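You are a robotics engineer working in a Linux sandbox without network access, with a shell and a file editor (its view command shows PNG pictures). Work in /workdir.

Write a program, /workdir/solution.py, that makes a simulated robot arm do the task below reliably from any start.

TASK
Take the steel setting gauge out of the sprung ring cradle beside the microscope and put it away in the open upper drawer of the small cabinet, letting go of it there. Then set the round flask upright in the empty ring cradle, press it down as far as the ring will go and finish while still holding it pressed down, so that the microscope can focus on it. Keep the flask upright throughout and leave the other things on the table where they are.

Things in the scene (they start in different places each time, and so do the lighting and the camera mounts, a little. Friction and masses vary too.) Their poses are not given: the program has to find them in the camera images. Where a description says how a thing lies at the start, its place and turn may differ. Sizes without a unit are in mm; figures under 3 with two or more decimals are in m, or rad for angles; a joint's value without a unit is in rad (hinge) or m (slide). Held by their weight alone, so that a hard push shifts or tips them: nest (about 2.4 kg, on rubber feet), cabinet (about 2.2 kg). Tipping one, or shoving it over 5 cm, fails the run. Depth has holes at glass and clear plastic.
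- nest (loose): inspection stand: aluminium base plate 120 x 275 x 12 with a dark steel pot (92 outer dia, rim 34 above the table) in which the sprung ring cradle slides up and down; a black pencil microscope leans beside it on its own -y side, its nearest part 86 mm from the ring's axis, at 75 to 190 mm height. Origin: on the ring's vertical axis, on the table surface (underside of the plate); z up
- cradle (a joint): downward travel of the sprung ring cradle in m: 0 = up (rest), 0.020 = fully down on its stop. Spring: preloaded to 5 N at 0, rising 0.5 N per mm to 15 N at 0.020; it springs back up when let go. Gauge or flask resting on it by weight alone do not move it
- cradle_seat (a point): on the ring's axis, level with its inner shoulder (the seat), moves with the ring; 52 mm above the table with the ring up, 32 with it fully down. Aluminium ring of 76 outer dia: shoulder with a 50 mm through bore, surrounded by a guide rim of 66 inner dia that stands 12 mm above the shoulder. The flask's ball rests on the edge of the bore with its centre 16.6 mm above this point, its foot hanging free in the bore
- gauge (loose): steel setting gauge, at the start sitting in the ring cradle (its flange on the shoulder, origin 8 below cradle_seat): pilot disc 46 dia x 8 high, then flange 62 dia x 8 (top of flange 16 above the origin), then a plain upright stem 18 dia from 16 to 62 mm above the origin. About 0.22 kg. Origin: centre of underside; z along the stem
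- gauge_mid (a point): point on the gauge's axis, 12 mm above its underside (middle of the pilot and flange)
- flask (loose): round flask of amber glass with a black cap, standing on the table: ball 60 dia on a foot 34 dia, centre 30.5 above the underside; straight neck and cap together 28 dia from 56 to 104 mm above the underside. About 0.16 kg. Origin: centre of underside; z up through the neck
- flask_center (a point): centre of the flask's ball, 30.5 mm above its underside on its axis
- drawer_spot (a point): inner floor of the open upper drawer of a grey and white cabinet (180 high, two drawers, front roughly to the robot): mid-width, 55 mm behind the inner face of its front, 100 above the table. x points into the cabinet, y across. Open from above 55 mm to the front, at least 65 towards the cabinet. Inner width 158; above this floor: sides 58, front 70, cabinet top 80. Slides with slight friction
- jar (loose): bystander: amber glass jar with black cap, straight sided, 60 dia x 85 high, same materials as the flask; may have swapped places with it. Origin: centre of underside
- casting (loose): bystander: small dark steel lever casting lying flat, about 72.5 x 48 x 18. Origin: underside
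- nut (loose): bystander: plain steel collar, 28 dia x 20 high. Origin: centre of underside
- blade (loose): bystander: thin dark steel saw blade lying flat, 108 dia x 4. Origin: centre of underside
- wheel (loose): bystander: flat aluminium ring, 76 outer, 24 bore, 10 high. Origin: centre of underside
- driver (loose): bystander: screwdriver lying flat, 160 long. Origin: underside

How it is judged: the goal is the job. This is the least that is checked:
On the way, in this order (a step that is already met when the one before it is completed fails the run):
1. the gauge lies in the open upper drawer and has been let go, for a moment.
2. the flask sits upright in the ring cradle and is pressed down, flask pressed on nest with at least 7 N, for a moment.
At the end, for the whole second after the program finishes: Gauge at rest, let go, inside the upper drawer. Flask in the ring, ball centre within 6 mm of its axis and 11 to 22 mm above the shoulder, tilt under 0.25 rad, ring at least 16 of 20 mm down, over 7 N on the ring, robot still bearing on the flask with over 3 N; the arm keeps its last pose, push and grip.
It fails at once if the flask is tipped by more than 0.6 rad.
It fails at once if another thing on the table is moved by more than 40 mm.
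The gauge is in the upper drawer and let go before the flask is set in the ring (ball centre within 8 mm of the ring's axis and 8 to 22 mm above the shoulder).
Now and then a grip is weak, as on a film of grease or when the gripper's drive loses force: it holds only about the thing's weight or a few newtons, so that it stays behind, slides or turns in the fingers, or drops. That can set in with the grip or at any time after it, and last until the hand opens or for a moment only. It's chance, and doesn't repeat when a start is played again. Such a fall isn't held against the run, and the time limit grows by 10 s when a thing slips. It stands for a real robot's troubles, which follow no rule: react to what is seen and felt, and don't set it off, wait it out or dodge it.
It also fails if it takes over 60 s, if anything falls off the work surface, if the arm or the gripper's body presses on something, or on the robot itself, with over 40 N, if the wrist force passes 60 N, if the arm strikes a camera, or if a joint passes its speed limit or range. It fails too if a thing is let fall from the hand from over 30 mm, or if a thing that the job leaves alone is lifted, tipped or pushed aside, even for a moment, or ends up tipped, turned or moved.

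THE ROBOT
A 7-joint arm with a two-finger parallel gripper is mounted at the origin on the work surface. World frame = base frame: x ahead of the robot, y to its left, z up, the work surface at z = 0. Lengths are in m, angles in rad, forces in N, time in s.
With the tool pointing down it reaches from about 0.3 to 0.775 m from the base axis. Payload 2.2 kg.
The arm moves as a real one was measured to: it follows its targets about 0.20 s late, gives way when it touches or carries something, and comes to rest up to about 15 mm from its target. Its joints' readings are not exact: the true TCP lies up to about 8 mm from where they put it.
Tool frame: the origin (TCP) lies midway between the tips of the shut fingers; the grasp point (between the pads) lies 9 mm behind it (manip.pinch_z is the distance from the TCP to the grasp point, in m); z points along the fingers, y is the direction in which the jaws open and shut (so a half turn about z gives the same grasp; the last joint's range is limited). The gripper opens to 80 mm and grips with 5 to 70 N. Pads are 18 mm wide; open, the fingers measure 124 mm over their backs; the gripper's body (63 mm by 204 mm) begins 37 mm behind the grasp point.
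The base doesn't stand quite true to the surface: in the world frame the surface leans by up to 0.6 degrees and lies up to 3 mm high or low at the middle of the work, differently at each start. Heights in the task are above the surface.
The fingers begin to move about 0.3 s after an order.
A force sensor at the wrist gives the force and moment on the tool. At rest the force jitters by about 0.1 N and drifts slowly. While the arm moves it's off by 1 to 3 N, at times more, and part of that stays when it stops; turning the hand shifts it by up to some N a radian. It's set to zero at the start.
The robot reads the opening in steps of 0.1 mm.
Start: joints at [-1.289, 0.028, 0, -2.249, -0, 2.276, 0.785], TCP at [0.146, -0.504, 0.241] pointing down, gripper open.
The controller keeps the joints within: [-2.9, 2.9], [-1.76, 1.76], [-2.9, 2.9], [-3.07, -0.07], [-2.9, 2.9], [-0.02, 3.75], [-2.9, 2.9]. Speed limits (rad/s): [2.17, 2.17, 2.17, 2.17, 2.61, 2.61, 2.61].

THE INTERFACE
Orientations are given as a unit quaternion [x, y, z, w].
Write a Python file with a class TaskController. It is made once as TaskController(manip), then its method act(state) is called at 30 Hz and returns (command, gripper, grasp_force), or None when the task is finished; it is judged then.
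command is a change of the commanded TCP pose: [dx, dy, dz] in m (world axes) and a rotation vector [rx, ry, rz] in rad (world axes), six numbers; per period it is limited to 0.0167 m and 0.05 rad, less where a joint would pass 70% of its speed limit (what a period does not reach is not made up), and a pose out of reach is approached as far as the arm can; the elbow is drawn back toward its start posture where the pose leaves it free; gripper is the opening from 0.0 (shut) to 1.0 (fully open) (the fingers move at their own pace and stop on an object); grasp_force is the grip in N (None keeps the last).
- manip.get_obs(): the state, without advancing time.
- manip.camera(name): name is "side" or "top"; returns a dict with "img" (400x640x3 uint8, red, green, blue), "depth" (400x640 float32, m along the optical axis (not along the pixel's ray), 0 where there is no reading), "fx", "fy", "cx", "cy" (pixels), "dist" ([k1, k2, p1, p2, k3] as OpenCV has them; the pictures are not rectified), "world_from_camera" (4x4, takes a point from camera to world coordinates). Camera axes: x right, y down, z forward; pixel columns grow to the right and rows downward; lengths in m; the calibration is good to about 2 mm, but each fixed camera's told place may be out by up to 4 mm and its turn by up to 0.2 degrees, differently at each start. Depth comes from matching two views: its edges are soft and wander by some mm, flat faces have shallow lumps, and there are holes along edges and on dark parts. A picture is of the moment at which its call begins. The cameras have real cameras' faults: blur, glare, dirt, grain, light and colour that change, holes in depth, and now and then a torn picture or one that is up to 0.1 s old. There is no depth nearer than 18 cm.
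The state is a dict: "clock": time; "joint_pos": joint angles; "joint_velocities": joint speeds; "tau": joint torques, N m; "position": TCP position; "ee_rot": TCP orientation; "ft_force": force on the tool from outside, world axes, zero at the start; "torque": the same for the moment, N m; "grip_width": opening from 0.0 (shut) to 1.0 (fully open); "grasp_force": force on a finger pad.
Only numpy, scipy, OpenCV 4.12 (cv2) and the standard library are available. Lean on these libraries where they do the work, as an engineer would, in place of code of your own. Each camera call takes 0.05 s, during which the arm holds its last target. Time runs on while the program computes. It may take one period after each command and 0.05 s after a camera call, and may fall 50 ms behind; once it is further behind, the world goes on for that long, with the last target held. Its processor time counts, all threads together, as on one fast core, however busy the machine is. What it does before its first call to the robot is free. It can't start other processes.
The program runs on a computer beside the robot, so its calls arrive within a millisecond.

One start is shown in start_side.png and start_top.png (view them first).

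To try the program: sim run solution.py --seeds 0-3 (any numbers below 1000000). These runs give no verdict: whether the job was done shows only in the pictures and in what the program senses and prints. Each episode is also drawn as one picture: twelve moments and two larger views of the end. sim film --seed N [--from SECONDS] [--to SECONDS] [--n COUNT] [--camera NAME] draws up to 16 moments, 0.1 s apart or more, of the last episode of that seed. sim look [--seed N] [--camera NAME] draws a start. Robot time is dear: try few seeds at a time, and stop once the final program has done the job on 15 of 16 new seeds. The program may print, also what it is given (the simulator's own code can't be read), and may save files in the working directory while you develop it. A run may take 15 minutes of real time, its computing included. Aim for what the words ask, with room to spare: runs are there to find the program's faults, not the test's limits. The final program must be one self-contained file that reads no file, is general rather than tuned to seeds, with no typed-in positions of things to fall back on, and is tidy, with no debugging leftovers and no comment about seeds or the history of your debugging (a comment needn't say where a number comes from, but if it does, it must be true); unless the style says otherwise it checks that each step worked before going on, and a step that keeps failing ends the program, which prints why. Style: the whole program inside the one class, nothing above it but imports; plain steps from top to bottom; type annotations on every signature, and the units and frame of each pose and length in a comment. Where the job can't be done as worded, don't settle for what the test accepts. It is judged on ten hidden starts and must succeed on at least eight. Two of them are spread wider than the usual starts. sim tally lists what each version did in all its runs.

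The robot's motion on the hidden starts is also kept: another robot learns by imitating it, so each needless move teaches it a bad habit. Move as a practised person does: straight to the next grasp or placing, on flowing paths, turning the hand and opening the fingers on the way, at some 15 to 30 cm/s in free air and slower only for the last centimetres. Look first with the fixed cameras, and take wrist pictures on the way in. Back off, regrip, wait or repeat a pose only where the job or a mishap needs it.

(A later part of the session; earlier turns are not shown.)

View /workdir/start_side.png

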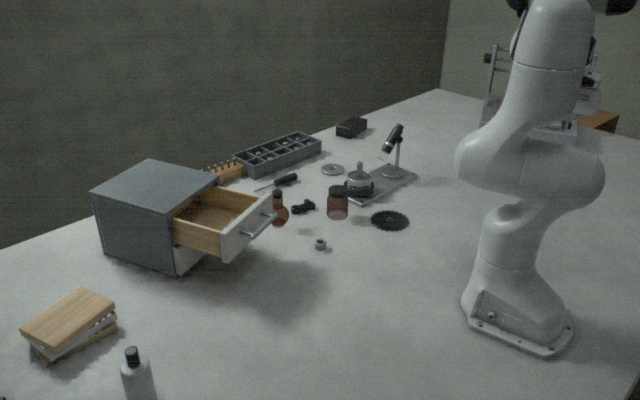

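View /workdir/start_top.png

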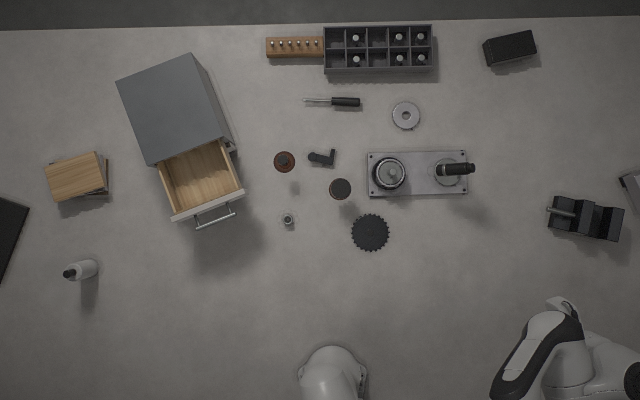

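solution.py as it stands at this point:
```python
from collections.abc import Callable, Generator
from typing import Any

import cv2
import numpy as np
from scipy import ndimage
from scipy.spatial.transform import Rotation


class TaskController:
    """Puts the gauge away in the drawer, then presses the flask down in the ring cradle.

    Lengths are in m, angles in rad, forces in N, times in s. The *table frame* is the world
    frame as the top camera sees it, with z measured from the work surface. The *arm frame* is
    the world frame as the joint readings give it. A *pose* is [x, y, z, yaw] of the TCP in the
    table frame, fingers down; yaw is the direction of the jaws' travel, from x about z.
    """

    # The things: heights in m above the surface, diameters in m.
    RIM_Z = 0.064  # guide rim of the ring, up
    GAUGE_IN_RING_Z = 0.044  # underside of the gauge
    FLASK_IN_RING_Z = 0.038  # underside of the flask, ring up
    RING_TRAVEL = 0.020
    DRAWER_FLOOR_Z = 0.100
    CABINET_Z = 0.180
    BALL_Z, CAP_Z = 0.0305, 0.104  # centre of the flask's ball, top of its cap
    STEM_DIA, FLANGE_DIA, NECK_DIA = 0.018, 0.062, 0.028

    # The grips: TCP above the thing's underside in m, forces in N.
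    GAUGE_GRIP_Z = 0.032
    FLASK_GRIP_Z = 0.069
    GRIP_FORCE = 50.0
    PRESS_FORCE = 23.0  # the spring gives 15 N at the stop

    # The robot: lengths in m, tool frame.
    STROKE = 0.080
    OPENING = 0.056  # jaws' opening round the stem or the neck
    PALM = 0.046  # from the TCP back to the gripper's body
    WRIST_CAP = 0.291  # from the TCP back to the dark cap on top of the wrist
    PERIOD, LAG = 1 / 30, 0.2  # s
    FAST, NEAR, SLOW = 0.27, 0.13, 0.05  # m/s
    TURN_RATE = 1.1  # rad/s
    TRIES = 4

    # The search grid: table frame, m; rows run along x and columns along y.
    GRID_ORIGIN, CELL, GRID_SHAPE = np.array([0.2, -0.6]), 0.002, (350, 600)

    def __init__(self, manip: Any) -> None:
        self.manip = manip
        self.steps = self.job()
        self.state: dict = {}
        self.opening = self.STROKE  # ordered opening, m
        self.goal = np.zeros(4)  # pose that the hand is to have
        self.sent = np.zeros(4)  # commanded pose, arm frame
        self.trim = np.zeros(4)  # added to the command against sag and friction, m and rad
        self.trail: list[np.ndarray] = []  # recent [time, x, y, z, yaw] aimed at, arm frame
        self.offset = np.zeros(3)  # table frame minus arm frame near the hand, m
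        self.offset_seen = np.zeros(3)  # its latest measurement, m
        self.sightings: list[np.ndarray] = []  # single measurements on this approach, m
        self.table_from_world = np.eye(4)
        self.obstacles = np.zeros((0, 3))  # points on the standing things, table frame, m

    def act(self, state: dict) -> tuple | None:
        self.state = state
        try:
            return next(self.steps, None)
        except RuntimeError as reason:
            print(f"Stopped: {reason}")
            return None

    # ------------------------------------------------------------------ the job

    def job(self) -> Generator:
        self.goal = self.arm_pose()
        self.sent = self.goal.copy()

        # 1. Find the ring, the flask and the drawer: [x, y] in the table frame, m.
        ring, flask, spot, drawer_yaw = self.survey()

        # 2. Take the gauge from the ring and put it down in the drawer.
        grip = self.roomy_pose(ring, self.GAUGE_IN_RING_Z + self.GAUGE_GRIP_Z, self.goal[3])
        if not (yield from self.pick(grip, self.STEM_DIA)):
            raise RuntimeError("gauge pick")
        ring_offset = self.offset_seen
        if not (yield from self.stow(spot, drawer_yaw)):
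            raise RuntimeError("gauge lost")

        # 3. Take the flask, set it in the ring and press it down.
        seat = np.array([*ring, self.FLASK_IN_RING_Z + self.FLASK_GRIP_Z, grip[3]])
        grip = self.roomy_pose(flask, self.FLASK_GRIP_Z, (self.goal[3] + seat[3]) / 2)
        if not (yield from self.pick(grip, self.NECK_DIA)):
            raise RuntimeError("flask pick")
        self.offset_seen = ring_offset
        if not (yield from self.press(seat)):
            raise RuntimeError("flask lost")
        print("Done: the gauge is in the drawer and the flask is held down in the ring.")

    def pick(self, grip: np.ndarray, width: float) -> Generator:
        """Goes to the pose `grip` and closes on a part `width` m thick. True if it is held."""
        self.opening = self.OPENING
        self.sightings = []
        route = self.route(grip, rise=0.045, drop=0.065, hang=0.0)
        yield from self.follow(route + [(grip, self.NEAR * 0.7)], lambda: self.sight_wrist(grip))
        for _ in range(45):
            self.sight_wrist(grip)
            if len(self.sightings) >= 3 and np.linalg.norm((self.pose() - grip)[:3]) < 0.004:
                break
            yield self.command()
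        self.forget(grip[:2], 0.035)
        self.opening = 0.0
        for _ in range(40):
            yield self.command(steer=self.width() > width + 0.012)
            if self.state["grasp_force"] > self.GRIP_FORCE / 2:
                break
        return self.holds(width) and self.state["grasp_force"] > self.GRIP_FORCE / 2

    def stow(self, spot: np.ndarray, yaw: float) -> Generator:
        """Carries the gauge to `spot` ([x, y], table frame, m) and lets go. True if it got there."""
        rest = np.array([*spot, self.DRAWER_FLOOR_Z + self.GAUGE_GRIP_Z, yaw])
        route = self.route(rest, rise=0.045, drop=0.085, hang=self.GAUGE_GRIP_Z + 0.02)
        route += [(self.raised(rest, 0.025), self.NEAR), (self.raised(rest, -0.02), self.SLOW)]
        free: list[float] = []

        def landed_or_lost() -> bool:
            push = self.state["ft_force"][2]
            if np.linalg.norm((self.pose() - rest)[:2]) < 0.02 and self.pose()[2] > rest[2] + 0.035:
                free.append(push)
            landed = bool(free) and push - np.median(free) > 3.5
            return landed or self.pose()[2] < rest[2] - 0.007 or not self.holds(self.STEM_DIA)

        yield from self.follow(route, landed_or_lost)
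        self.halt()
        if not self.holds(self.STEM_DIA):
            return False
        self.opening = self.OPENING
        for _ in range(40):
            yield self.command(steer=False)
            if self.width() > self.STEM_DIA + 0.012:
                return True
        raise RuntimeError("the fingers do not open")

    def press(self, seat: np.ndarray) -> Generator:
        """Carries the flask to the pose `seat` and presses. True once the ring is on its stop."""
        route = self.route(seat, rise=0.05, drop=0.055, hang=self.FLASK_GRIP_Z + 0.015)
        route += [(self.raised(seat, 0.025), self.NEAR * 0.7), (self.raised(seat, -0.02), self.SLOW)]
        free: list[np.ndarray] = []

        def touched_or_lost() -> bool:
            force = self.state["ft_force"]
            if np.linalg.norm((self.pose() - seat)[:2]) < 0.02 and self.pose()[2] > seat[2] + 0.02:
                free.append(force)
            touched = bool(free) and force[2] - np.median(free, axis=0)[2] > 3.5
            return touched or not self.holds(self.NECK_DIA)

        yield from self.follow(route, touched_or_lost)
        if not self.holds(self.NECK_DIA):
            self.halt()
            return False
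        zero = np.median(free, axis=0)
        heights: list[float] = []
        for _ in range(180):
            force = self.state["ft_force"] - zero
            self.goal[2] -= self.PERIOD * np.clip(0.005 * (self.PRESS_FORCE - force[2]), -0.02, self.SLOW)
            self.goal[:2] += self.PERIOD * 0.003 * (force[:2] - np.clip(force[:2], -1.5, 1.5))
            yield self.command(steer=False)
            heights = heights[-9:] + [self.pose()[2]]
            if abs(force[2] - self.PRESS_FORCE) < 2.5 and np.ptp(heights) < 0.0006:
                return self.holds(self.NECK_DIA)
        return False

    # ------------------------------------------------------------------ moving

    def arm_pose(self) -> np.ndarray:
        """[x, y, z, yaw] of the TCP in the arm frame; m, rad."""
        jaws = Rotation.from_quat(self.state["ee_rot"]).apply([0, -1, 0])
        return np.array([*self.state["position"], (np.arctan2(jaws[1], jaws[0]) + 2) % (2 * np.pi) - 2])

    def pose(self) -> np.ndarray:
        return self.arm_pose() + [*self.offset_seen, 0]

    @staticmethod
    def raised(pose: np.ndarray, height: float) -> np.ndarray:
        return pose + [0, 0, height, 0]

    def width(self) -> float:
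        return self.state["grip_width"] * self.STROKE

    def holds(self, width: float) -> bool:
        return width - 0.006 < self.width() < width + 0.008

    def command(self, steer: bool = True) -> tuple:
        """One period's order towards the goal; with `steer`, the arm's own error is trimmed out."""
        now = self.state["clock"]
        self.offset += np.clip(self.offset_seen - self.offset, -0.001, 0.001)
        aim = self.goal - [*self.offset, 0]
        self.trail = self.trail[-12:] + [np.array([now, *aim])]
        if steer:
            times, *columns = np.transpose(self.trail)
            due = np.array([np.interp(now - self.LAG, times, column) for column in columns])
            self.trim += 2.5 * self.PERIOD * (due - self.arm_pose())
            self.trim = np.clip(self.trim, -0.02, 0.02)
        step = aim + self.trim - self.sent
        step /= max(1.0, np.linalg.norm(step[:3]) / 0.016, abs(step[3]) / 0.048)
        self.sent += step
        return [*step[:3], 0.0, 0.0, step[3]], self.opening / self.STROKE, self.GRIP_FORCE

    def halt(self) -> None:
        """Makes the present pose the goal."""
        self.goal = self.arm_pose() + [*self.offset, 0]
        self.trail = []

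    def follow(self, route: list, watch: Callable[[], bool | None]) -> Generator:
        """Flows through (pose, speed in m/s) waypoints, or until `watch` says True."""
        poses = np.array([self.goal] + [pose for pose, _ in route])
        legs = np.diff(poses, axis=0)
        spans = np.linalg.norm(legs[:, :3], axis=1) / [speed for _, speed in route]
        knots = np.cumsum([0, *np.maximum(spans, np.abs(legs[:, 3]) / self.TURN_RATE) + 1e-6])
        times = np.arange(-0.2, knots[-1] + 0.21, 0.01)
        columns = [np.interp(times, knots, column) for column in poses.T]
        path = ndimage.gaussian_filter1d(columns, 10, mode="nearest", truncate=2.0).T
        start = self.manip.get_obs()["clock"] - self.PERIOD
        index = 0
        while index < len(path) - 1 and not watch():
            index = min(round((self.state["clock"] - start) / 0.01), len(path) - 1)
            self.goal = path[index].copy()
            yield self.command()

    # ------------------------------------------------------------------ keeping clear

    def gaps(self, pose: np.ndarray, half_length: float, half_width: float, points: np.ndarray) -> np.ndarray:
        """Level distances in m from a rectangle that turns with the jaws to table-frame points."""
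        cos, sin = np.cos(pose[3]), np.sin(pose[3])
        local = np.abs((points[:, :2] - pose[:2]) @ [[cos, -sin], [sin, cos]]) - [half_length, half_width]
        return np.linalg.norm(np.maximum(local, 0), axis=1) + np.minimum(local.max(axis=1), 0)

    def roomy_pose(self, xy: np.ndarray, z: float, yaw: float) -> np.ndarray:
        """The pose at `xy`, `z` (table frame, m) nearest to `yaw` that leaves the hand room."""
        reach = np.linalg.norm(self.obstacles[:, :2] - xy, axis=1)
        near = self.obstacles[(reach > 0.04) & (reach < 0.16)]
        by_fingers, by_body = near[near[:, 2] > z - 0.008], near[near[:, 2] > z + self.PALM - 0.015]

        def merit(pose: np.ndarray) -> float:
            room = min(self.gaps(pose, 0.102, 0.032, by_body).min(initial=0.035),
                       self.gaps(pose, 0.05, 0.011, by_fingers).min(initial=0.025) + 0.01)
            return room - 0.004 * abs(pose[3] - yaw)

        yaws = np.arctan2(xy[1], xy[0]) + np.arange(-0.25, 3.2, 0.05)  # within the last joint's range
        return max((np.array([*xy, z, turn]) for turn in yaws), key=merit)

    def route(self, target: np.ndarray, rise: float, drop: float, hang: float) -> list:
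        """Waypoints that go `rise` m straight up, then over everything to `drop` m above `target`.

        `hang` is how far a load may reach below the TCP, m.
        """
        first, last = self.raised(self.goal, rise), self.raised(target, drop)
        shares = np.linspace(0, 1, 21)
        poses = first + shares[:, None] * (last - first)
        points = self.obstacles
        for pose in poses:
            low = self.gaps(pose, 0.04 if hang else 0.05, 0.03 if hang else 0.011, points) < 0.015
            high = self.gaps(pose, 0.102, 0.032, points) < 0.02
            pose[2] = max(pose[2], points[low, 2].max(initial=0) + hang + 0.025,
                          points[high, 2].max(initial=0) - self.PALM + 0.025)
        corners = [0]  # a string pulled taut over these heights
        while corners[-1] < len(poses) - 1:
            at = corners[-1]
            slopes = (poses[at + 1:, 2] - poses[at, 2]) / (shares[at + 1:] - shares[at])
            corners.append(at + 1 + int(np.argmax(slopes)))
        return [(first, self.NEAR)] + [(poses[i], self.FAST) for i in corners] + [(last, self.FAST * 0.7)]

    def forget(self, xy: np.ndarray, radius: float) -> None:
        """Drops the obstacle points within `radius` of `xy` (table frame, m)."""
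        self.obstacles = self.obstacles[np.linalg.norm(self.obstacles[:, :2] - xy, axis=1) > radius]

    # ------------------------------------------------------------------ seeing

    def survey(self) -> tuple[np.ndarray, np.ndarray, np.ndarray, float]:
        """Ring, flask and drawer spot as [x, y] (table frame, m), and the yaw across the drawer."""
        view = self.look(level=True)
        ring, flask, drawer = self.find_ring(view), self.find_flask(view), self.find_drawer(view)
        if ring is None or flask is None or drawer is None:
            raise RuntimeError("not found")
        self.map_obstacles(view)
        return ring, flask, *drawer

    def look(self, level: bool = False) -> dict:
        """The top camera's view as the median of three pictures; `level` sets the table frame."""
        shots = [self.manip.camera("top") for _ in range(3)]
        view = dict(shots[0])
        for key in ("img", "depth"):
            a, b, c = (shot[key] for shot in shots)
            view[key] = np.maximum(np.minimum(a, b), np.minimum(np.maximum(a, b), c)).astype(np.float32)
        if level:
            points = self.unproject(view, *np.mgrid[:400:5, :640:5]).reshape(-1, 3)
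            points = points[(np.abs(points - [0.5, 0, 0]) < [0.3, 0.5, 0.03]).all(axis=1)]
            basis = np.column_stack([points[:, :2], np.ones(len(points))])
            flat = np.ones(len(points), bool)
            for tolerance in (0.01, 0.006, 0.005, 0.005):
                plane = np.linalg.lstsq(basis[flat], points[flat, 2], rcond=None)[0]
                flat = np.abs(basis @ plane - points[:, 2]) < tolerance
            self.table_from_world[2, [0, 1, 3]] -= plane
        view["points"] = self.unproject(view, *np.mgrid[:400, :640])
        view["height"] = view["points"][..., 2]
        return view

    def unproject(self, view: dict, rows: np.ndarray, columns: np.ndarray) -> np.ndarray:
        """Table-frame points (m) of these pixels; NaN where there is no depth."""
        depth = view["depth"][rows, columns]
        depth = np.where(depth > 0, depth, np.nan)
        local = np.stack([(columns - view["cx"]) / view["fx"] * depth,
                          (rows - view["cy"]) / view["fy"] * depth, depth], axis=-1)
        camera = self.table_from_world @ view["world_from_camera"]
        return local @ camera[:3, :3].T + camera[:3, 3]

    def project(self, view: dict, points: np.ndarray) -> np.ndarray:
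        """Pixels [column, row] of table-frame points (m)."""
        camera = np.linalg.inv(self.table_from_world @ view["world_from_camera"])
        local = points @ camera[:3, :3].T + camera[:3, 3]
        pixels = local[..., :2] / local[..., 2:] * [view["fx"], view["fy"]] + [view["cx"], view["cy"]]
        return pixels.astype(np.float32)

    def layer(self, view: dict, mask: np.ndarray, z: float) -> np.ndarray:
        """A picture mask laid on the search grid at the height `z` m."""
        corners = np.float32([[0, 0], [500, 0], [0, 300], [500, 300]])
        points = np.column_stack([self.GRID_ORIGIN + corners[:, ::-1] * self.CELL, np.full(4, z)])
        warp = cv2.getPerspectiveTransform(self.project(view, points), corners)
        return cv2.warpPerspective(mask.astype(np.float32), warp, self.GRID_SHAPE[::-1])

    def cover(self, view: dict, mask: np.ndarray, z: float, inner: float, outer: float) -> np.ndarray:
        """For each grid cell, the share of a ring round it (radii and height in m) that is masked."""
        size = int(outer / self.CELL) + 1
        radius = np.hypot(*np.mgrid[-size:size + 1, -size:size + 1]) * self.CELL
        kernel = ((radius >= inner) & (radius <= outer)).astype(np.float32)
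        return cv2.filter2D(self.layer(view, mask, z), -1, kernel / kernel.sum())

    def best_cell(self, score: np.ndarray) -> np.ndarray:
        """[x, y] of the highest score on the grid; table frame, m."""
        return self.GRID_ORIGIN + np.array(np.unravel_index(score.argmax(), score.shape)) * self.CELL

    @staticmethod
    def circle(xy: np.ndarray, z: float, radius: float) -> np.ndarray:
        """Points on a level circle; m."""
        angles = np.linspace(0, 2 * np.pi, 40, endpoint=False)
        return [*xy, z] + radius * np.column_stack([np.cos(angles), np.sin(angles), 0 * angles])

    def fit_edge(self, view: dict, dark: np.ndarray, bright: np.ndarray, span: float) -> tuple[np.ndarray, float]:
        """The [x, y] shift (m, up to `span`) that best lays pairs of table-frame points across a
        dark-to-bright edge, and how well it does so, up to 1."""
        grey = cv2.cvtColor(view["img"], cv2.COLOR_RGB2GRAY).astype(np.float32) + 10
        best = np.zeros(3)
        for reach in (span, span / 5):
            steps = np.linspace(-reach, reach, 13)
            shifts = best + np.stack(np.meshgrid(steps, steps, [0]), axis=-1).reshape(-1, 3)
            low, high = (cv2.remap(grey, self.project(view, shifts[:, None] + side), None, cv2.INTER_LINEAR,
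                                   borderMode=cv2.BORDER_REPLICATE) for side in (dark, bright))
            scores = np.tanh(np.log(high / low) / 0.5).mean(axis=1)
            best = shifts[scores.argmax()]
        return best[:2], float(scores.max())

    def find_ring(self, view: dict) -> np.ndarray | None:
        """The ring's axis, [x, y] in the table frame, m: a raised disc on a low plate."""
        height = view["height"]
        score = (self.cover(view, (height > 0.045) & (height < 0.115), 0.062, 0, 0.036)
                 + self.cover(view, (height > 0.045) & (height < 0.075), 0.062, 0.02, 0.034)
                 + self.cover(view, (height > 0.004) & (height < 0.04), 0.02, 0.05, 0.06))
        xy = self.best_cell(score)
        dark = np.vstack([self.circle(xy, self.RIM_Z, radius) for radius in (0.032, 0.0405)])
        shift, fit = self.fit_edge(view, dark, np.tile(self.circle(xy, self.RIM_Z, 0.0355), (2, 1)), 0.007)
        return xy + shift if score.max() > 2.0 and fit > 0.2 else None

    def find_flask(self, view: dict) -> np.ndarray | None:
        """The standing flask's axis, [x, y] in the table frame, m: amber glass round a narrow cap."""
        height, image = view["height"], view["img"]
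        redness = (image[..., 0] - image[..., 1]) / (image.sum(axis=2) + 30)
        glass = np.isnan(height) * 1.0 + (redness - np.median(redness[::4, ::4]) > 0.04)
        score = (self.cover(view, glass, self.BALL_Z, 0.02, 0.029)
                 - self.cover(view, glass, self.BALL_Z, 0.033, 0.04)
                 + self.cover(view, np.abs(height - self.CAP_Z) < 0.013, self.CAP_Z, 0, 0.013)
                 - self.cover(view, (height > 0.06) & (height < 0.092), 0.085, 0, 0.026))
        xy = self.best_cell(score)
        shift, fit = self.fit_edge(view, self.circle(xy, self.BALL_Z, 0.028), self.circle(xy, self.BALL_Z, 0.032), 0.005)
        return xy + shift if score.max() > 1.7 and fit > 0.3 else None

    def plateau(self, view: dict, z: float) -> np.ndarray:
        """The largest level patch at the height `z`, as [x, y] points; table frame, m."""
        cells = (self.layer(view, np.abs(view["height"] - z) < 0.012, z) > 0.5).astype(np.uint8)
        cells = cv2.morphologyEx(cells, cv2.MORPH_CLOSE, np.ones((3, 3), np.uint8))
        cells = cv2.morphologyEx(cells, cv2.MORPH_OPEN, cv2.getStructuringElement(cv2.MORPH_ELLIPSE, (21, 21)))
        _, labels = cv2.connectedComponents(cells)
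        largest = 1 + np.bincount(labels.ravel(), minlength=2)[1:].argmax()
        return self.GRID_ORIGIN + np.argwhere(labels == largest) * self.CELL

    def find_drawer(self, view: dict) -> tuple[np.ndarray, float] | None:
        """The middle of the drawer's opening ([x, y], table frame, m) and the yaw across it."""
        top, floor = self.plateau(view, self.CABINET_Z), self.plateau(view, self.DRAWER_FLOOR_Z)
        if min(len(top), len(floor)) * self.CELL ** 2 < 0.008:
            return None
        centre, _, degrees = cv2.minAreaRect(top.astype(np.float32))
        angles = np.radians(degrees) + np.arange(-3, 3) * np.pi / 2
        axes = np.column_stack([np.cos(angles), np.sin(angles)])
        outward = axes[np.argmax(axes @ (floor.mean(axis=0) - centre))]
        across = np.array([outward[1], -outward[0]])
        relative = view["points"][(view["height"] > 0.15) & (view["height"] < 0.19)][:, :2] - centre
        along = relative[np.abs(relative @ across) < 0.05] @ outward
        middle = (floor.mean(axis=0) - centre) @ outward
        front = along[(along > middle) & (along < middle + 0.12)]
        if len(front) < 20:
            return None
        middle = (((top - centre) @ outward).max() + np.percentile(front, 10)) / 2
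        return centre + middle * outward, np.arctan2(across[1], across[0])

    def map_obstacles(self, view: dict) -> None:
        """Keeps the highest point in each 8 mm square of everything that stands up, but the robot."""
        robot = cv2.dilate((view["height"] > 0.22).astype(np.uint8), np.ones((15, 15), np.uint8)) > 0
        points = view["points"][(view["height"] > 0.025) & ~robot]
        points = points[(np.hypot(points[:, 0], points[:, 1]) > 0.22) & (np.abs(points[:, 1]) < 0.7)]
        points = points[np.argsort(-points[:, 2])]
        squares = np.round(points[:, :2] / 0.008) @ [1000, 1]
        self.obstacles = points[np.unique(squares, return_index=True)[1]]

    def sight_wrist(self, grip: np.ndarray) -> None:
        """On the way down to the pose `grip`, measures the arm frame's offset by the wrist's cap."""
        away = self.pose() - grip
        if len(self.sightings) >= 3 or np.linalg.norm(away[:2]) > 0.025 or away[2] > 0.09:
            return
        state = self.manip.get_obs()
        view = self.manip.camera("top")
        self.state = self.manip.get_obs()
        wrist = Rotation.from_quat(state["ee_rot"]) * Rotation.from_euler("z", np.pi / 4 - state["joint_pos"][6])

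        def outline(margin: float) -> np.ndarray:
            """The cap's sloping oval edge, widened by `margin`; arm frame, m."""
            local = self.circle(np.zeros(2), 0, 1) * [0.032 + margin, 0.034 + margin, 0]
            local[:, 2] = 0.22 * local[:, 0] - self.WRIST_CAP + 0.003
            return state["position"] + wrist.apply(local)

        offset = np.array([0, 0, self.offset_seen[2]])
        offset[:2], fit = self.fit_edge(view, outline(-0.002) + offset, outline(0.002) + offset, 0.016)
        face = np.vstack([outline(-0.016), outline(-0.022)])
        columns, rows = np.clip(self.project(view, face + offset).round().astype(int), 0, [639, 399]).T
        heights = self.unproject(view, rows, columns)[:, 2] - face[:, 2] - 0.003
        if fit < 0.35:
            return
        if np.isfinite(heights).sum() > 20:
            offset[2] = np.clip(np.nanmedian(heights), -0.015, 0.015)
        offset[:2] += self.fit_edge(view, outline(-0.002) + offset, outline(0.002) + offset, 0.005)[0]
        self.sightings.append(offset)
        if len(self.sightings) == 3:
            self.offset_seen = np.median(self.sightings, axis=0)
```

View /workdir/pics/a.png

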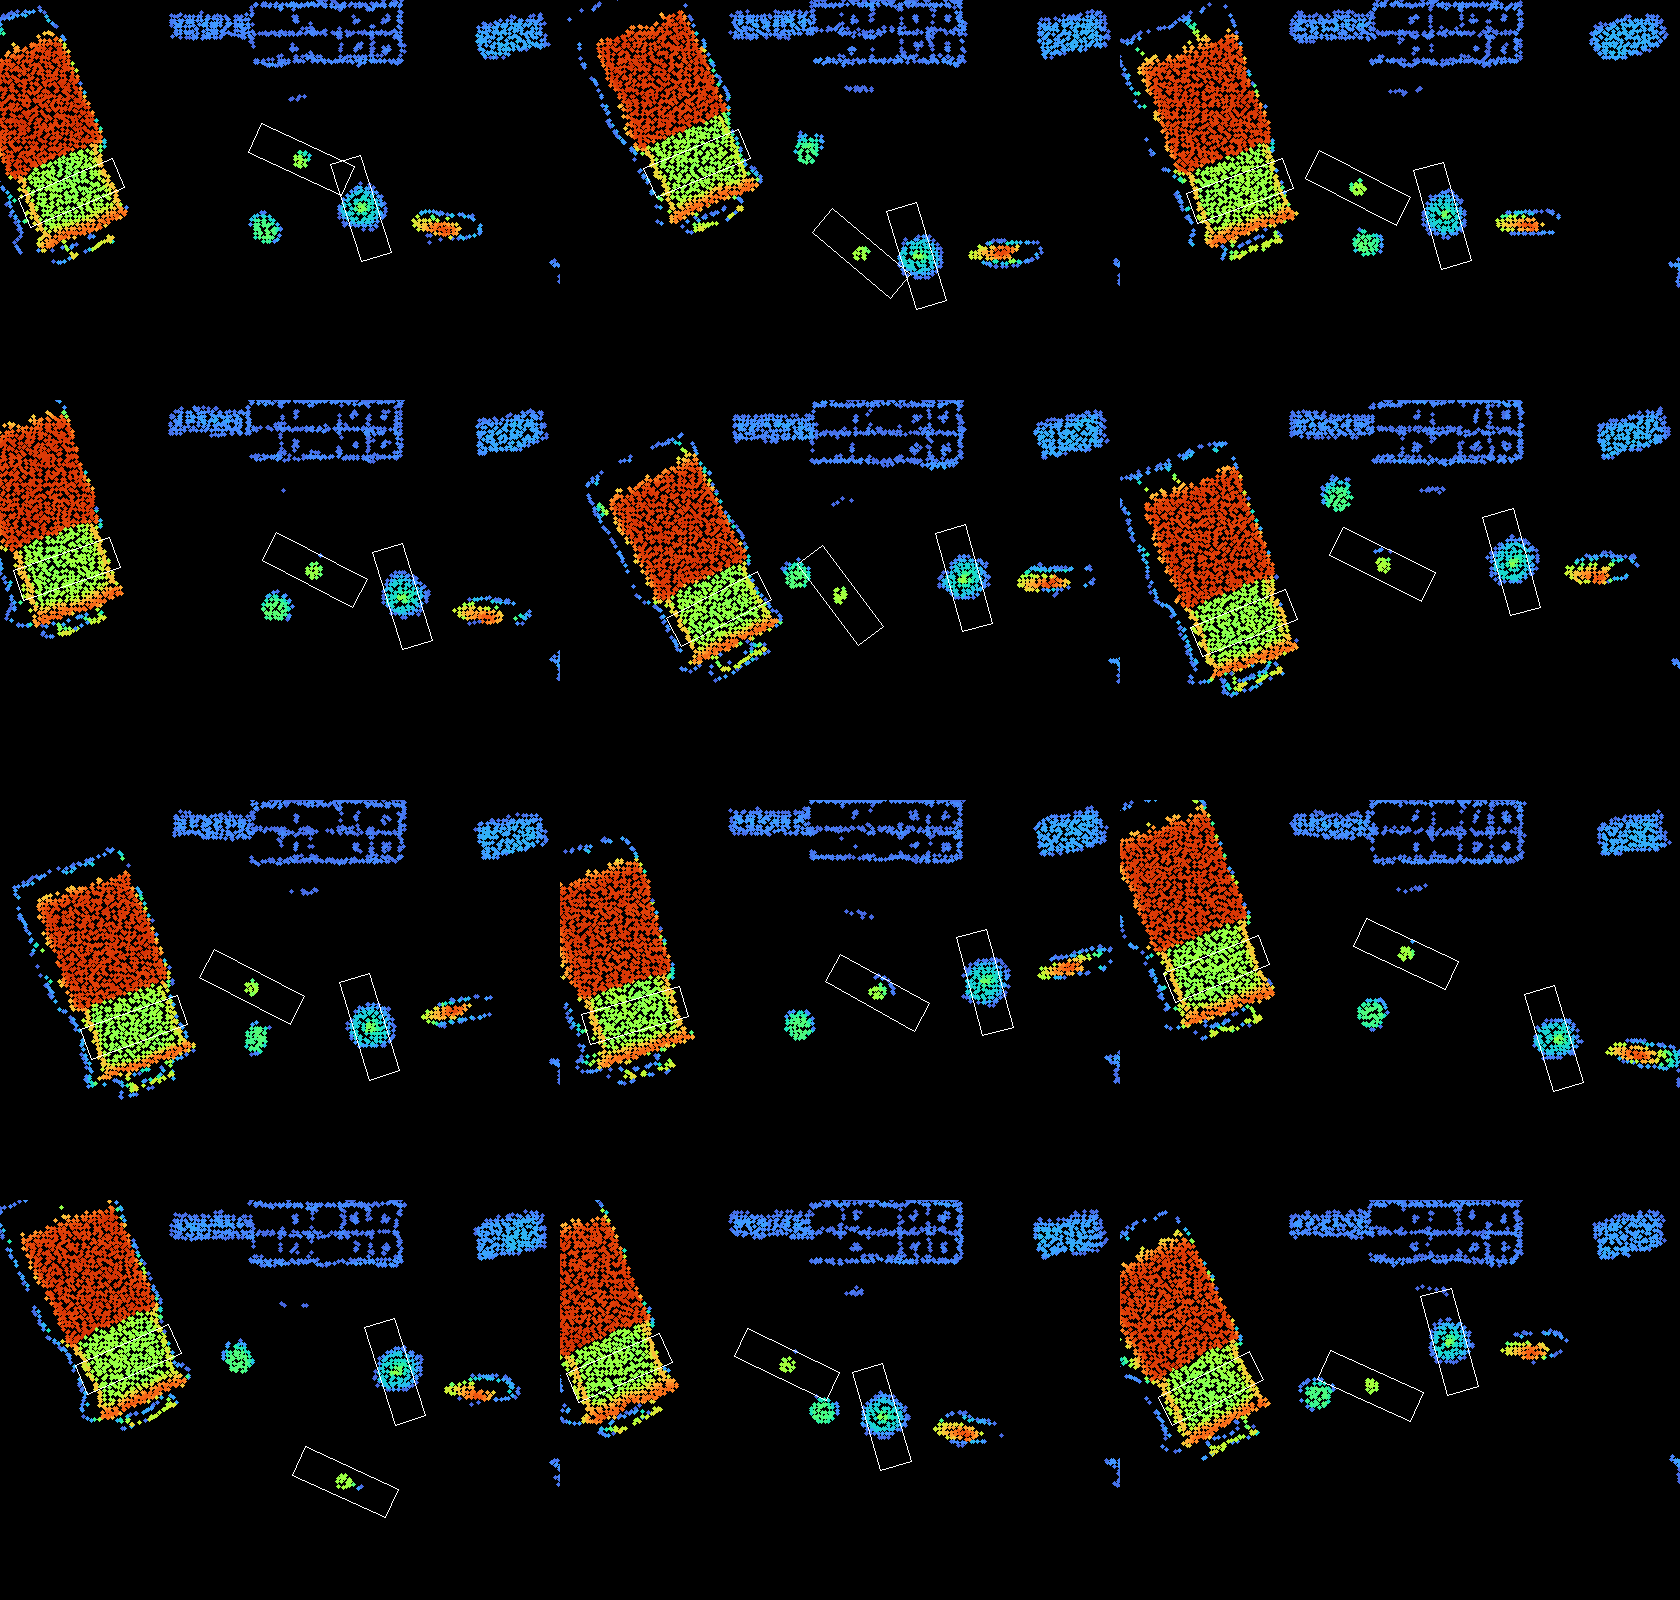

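```bash
cd /workdir; python3 - <<'E'
s=open('solution.py').read()
s=s.replace("route = self.route(grip, rise=0.045, drop=0.065, hang=0.0)","route = self.route(grip, rise=0.04 if self.goal[2] < 0.2 else 0.0, drop=0.065, hang=0.0)")
s=s.replace("1 / 30, 0.2  # s","1 / 30, 0.22  # s")
open('solution.py','w').write(s)
E
cat > wrap.txt <<'E'

import pickle, time
Base = TaskController
class TaskController(Base):
    def __init__(s, m):
        s.log=[]; s.pics=[]; s.ev=[]
        class M:
            get_obs=staticmethod(m.get_obs); pinch_z=m.pinch_z
            def camera(_,n):
                o=m.get_obs(); c=m.camera(n); s.pics.append((n,o,c)); return c
        super().__init__(M()); s.raw=m; s.was=False; s.low=False
    def note(s,*a): print('%.2f'%s.state['clock'],*a)
    def act(s, st):
        np.set_printoptions(precision=1,suppress=True,linewidth=200)
        r=super().act(st)
        s.log.append(dict(st,goal=s.goal.copy(),sent=s.sent.copy(),pose=s.pose(),trim=s.trim.copy(),opening=s.opening))
        r=s.hook(st,r)
        if r is None:
            s.note('END pose',s.pose()*1e3,'F',st['ft_force'],'w %.1f'%(s.width()*1e3),'gf %.0f'%st['grasp_force'])
            s.pics.append(('side',st,s.raw.camera('side'))); s.pics.append(('top',st,s.raw.camera('top')))
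            fn='/workdir/logs/%d.pk'%(time.time_ns()//1000%10**10); print(fn)
            pickle.dump((s.log,s.pics),open(fn,'wb'))
        return r
    def hook(s,st,r): return r
    def pick(s,grip,w,*a,**k):
        r=yield from super().pick(grip,w,*a,**k)
        s.note('pick',r,grip*1e3,'err',(s.pose()-grip)*1e3,'w %.1f gf %.0f'%(s.width()*1e3,s.state['grasp_force']),'sight',*[x*1e3 for x in s.sightings])
        return r
    def stow(s,*a,**k):
        r=yield from super().stow(*a,**k); s.note('stow',r,s.pose()*1e3); return r
    def press(s,seat,*a,**k):
        r=yield from super().press(seat,*a,**k); s.note('press',r,(s.pose()-seat)*1e3); return r
E
mkdir -p logs; cat > mk.sh <<'E'
cat solution.py wrap.txt $1 > dev.py
E
sh mk.sh; sim run dev.py --seeds 0-2
```

```text
seed 0: ran (9.73 s, 0.12 s of it while the program computed)
  peaks (forces smoothed over 0.04 s; joint_speed as a share of its limit): {'wrist_N': 21.5, 'joint_speed': 0.28}
  printed:
    4.22 pick True [ 620.4 -228.4   76.   297.3] err [ 1.9 -1.5 -2.9  0.7] w 17.0 gf 50 sight [ 2.7 -1.1  1.1] [ 2.9 -0.6  1.4] [ 3.2 -0.9  0.3]
    4.72 stow True [ 622.3 -230.3   72.8  288.8]
    8.33 pick False [591.8 -71.   69.  280.6] err [ -3.7  -1.6  -9.7 -11.7] w 0.4 gf 0 sight [ 4.4 -1.6 -0.4] [ 4.6 -1.1 -0.3] [ 4.8 -0.9 -0.6]
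    Stopped: flask pick
    8.33 END pose [588.2 -72.6  59.3 268.9] F [ 0.3 -0.  -0.1] w 0.4 gf 0
    /workdir/logs/1855990012.pk
seed 1: ran (10.51 s, 0.12 s of it while the program computed)
  peaks (forces smoothed over 0.04 s; joint_speed as a share of its limit): {'wrist_N': 20.57, 'joint_speed': 0.23}
  printed:
    4.19 pick True [ 567.  -166.5   76.   264.4] err [ 3.  -1.7 -3.2 -2. ] w 17.0 gf 50 sight [-3.5  5.7  1.7] [-3.4  6.   1.6] [-3.   5.9  0.2]
    4.69 stow True [ 570.2 -169.1   72.5  258.8]
    9.11 pick False [609.2  31.8  69.  452.2] err [0.7 0.3 1.5 0.1] w 21.0 gf 28 sight [-2.7  3.9  1.7] [-2.7  4.3  0.9] [-2.7  4.6  1.1]
    Stopped: flask pick
    9.11 END pose [609.9  32.1  70.5 452.3] F [0.3 0.8 4.8] w 21.0 gf 28
    /workdir/logs/1857452500.pk
seed 2: ran (11.69 s, 0.11 s of it while the program computed)
  peaks (forces smoothed over 0.04 s; joint_speed as a share of its limit): {'wrist_N': 29.11, 'joint_speed': 0.23}
  printed:
    3.88 pick True [ 557.2 -304.9   76.   299.2] err [ 1.6 -2.  -3.3  0.3] w 17.0 gf 50 sight [3.4 0.4 3.2] [3.4 0.6 3.9] [3.8 1.  4.2]
    4.38 stow True [ 558.5 -308.    72.4  294.7]
    7.39 pick True [ 609.7 -129.3   69.   291. ] err [ 3.8 -1.2 -0.9 -1.8] w 27.3 gf 27 sight [ 4.1 -1.4  1.4] [ 4.4 -1.2  0.7] [ 4.3 -0.3  2.4]
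    10.29 press True [-7.2 23.7  5.1 10. ]
    Done: the gauge is in the drawer and the flask is held down in the ring.
    10.29 END pose [ 549.9 -281.2  112.1  309.3] F [-7.6 10.2 25.5] w 26.9 gf 50
    /workdir/logs/1863210826.pk
seed 0 drawn, picture: /workdir/pics/film_19_0.png
seed 1 drawn, picture: /workdir/pics/film_19_1.png
seed 2 drawn, picture: /workdir/pics/film_19_2.png
3 run
```

```bash
cd /workdir; python3 - <<'E'
s=open('solution.py').read()
s=s.replace("""            landed = bool(free) and push - np.median(free) > 3.5
            return landed or self.pose()[2] < rest[2] - 0.007 or not self.holds(self.STEM_DIA)""","""            landed = bool(free) and (push - np.median(free) > 3.5 or self.pose()[2] < rest[2] - 0.007)
            return landed or not self.holds(self.STEM_DIA)""")
open('solution.py','w').write(s)
E
cat > tr.py <<'E'
import pickle,sys,numpy as np
from scipy.spatial.transform import Rotation as R
np.set_printoptions(precision=1,suppress=True,linewidth=220,formatter={'float':'{:6.1f}'.format})
log,pics=pickle.load(open(sys.argv[1],'rb')); a,b,n=float(sys.argv[2]),float(sys.argv[3]),int(sys.argv[4])
for i,l in enumerate(log):
    if a<=l['clock']<=b and i%n==0:
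        z=R.from_quat(l['ee_rot']).apply([0,0,1])
        print('%5.2f'%l['clock'],'g',l['goal']*1e3,'p',l['pose']*1e3,'trim',l['trim'][:3]*1e3,'F',l['ft_force'],'T',l['torque'][:2]*100,'tilt',z[:2]*1e3,'%.0f %.1f %.0f'%(l['opening']*1e3,l['grip_width']*80,l['grasp_force']))
E
sh mk.sh; sim run dev.py --seeds 0-2
```

```text
seed 0: stopped at 10.52 s: the arm or the gripper's body pressed on something with over 40 N (gripper body/arm wrist3 on cabinet_drawer0_c5) (10.52 s, 0.08 s of it while the program computed)
  peaks (forces smoothed over 0.04 s; joint_speed as a share of its limit): {'wrist_N': 32.09, 'joint_speed': 0.28}
  printed:
    4.18 pick True [ 620.4 -228.4   76.   297.3] err [ 1.9 -1.4 -2.9  0.6] w 17.0 gf 50 sight [ 2.5 -0.9  1.3] [ 2.9 -0.7  1.3] [ 3.  -0.6  1.3]
    8.15 stow True [ 538.8  222.2  132.9 1897.9]
seed 1: ran (16.75 s, 0.1 s of it while the program computed)
  peaks (forces smoothed over 0.04 s; joint_speed as a share of its limit): {'wrist_N': 23.14, 'joint_speed': 0.36}
  printed:
    4.17 pick True [ 567.  -166.5   76.   264.4] err [ 3.  -1.7 -3.3 -2. ] w 17.0 gf 50 sight [-3.5  5.8  2.2] [-3.2  6.   1.4] [-3.4  6.5  2.8]
    8.13 stow True [ 602.   194.1  128.6 2004.5]
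    11.65 pick True [609.2  31.8  69.  452.2] err [ 2.7  1.2 -0.1 -5.8] w 27.3 gf 26 sight [-2.3  5.  -0.3] [-2.5  4.8 -0.2] [-2.7  4.6  0.6]
    15.35 press True [  4.2   0.7 -18.7  10.4]
    Done: the gauge is in the drawer and the flask is held down in the ring.
    15.35 END pose [ 571.1 -165.8   88.3  274.8] F [-6.4  1.7 21.5] w 26.9 gf 50
    /workdir/logs/1901165692.pk
seed 2: ran (17.66 s, 0.11 s of it while the program computed)
  peaks (forces smoothed over 0.04 s; joint_speed as a share of its limit): {'wrist_N': 22.39, 'joint_speed': 0.32}
  printed:
    3.88 pick True [ 557.2 -304.9   76.   299.2] err [ 1.6 -2.  -3.3  0.3] w 17.0 gf 50 sight [3.4 0.4 3.2] [3.4 0.6 3.9] [3.8 1.  4.2]
    8.74 stow True [ 617.7  372.6  133.9 1902.1]
    12.69 pick True [ 609.7 -129.3   69.  1091. ] err [ 3.8  0.  -2.1 -2.5] w 27.3 gf 25 sight [4.2 0.7 1.9] [3.9 0.2 2.7] [ 4.1 -0.5  2.2]
    16.26 press True [  2.6  -2.8 -23.2 -12.6]
    Done: the gauge is in the drawer and the flask is held down in the ring.
    16.26 END pose [ 559.7 -307.7   83.8  286.6] F [-5.8  1.1 21.8] w 26.9 gf 50
    /workdir/logs/1901546646.pk
seed 0 drawn, picture: /workdir/pics/film_22_0.png
seed 1 drawn, picture: /workdir/pics/film_22_1.png
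seed 2 drawn, picture: /workdir/pics/film_22_2.png
3 run
```

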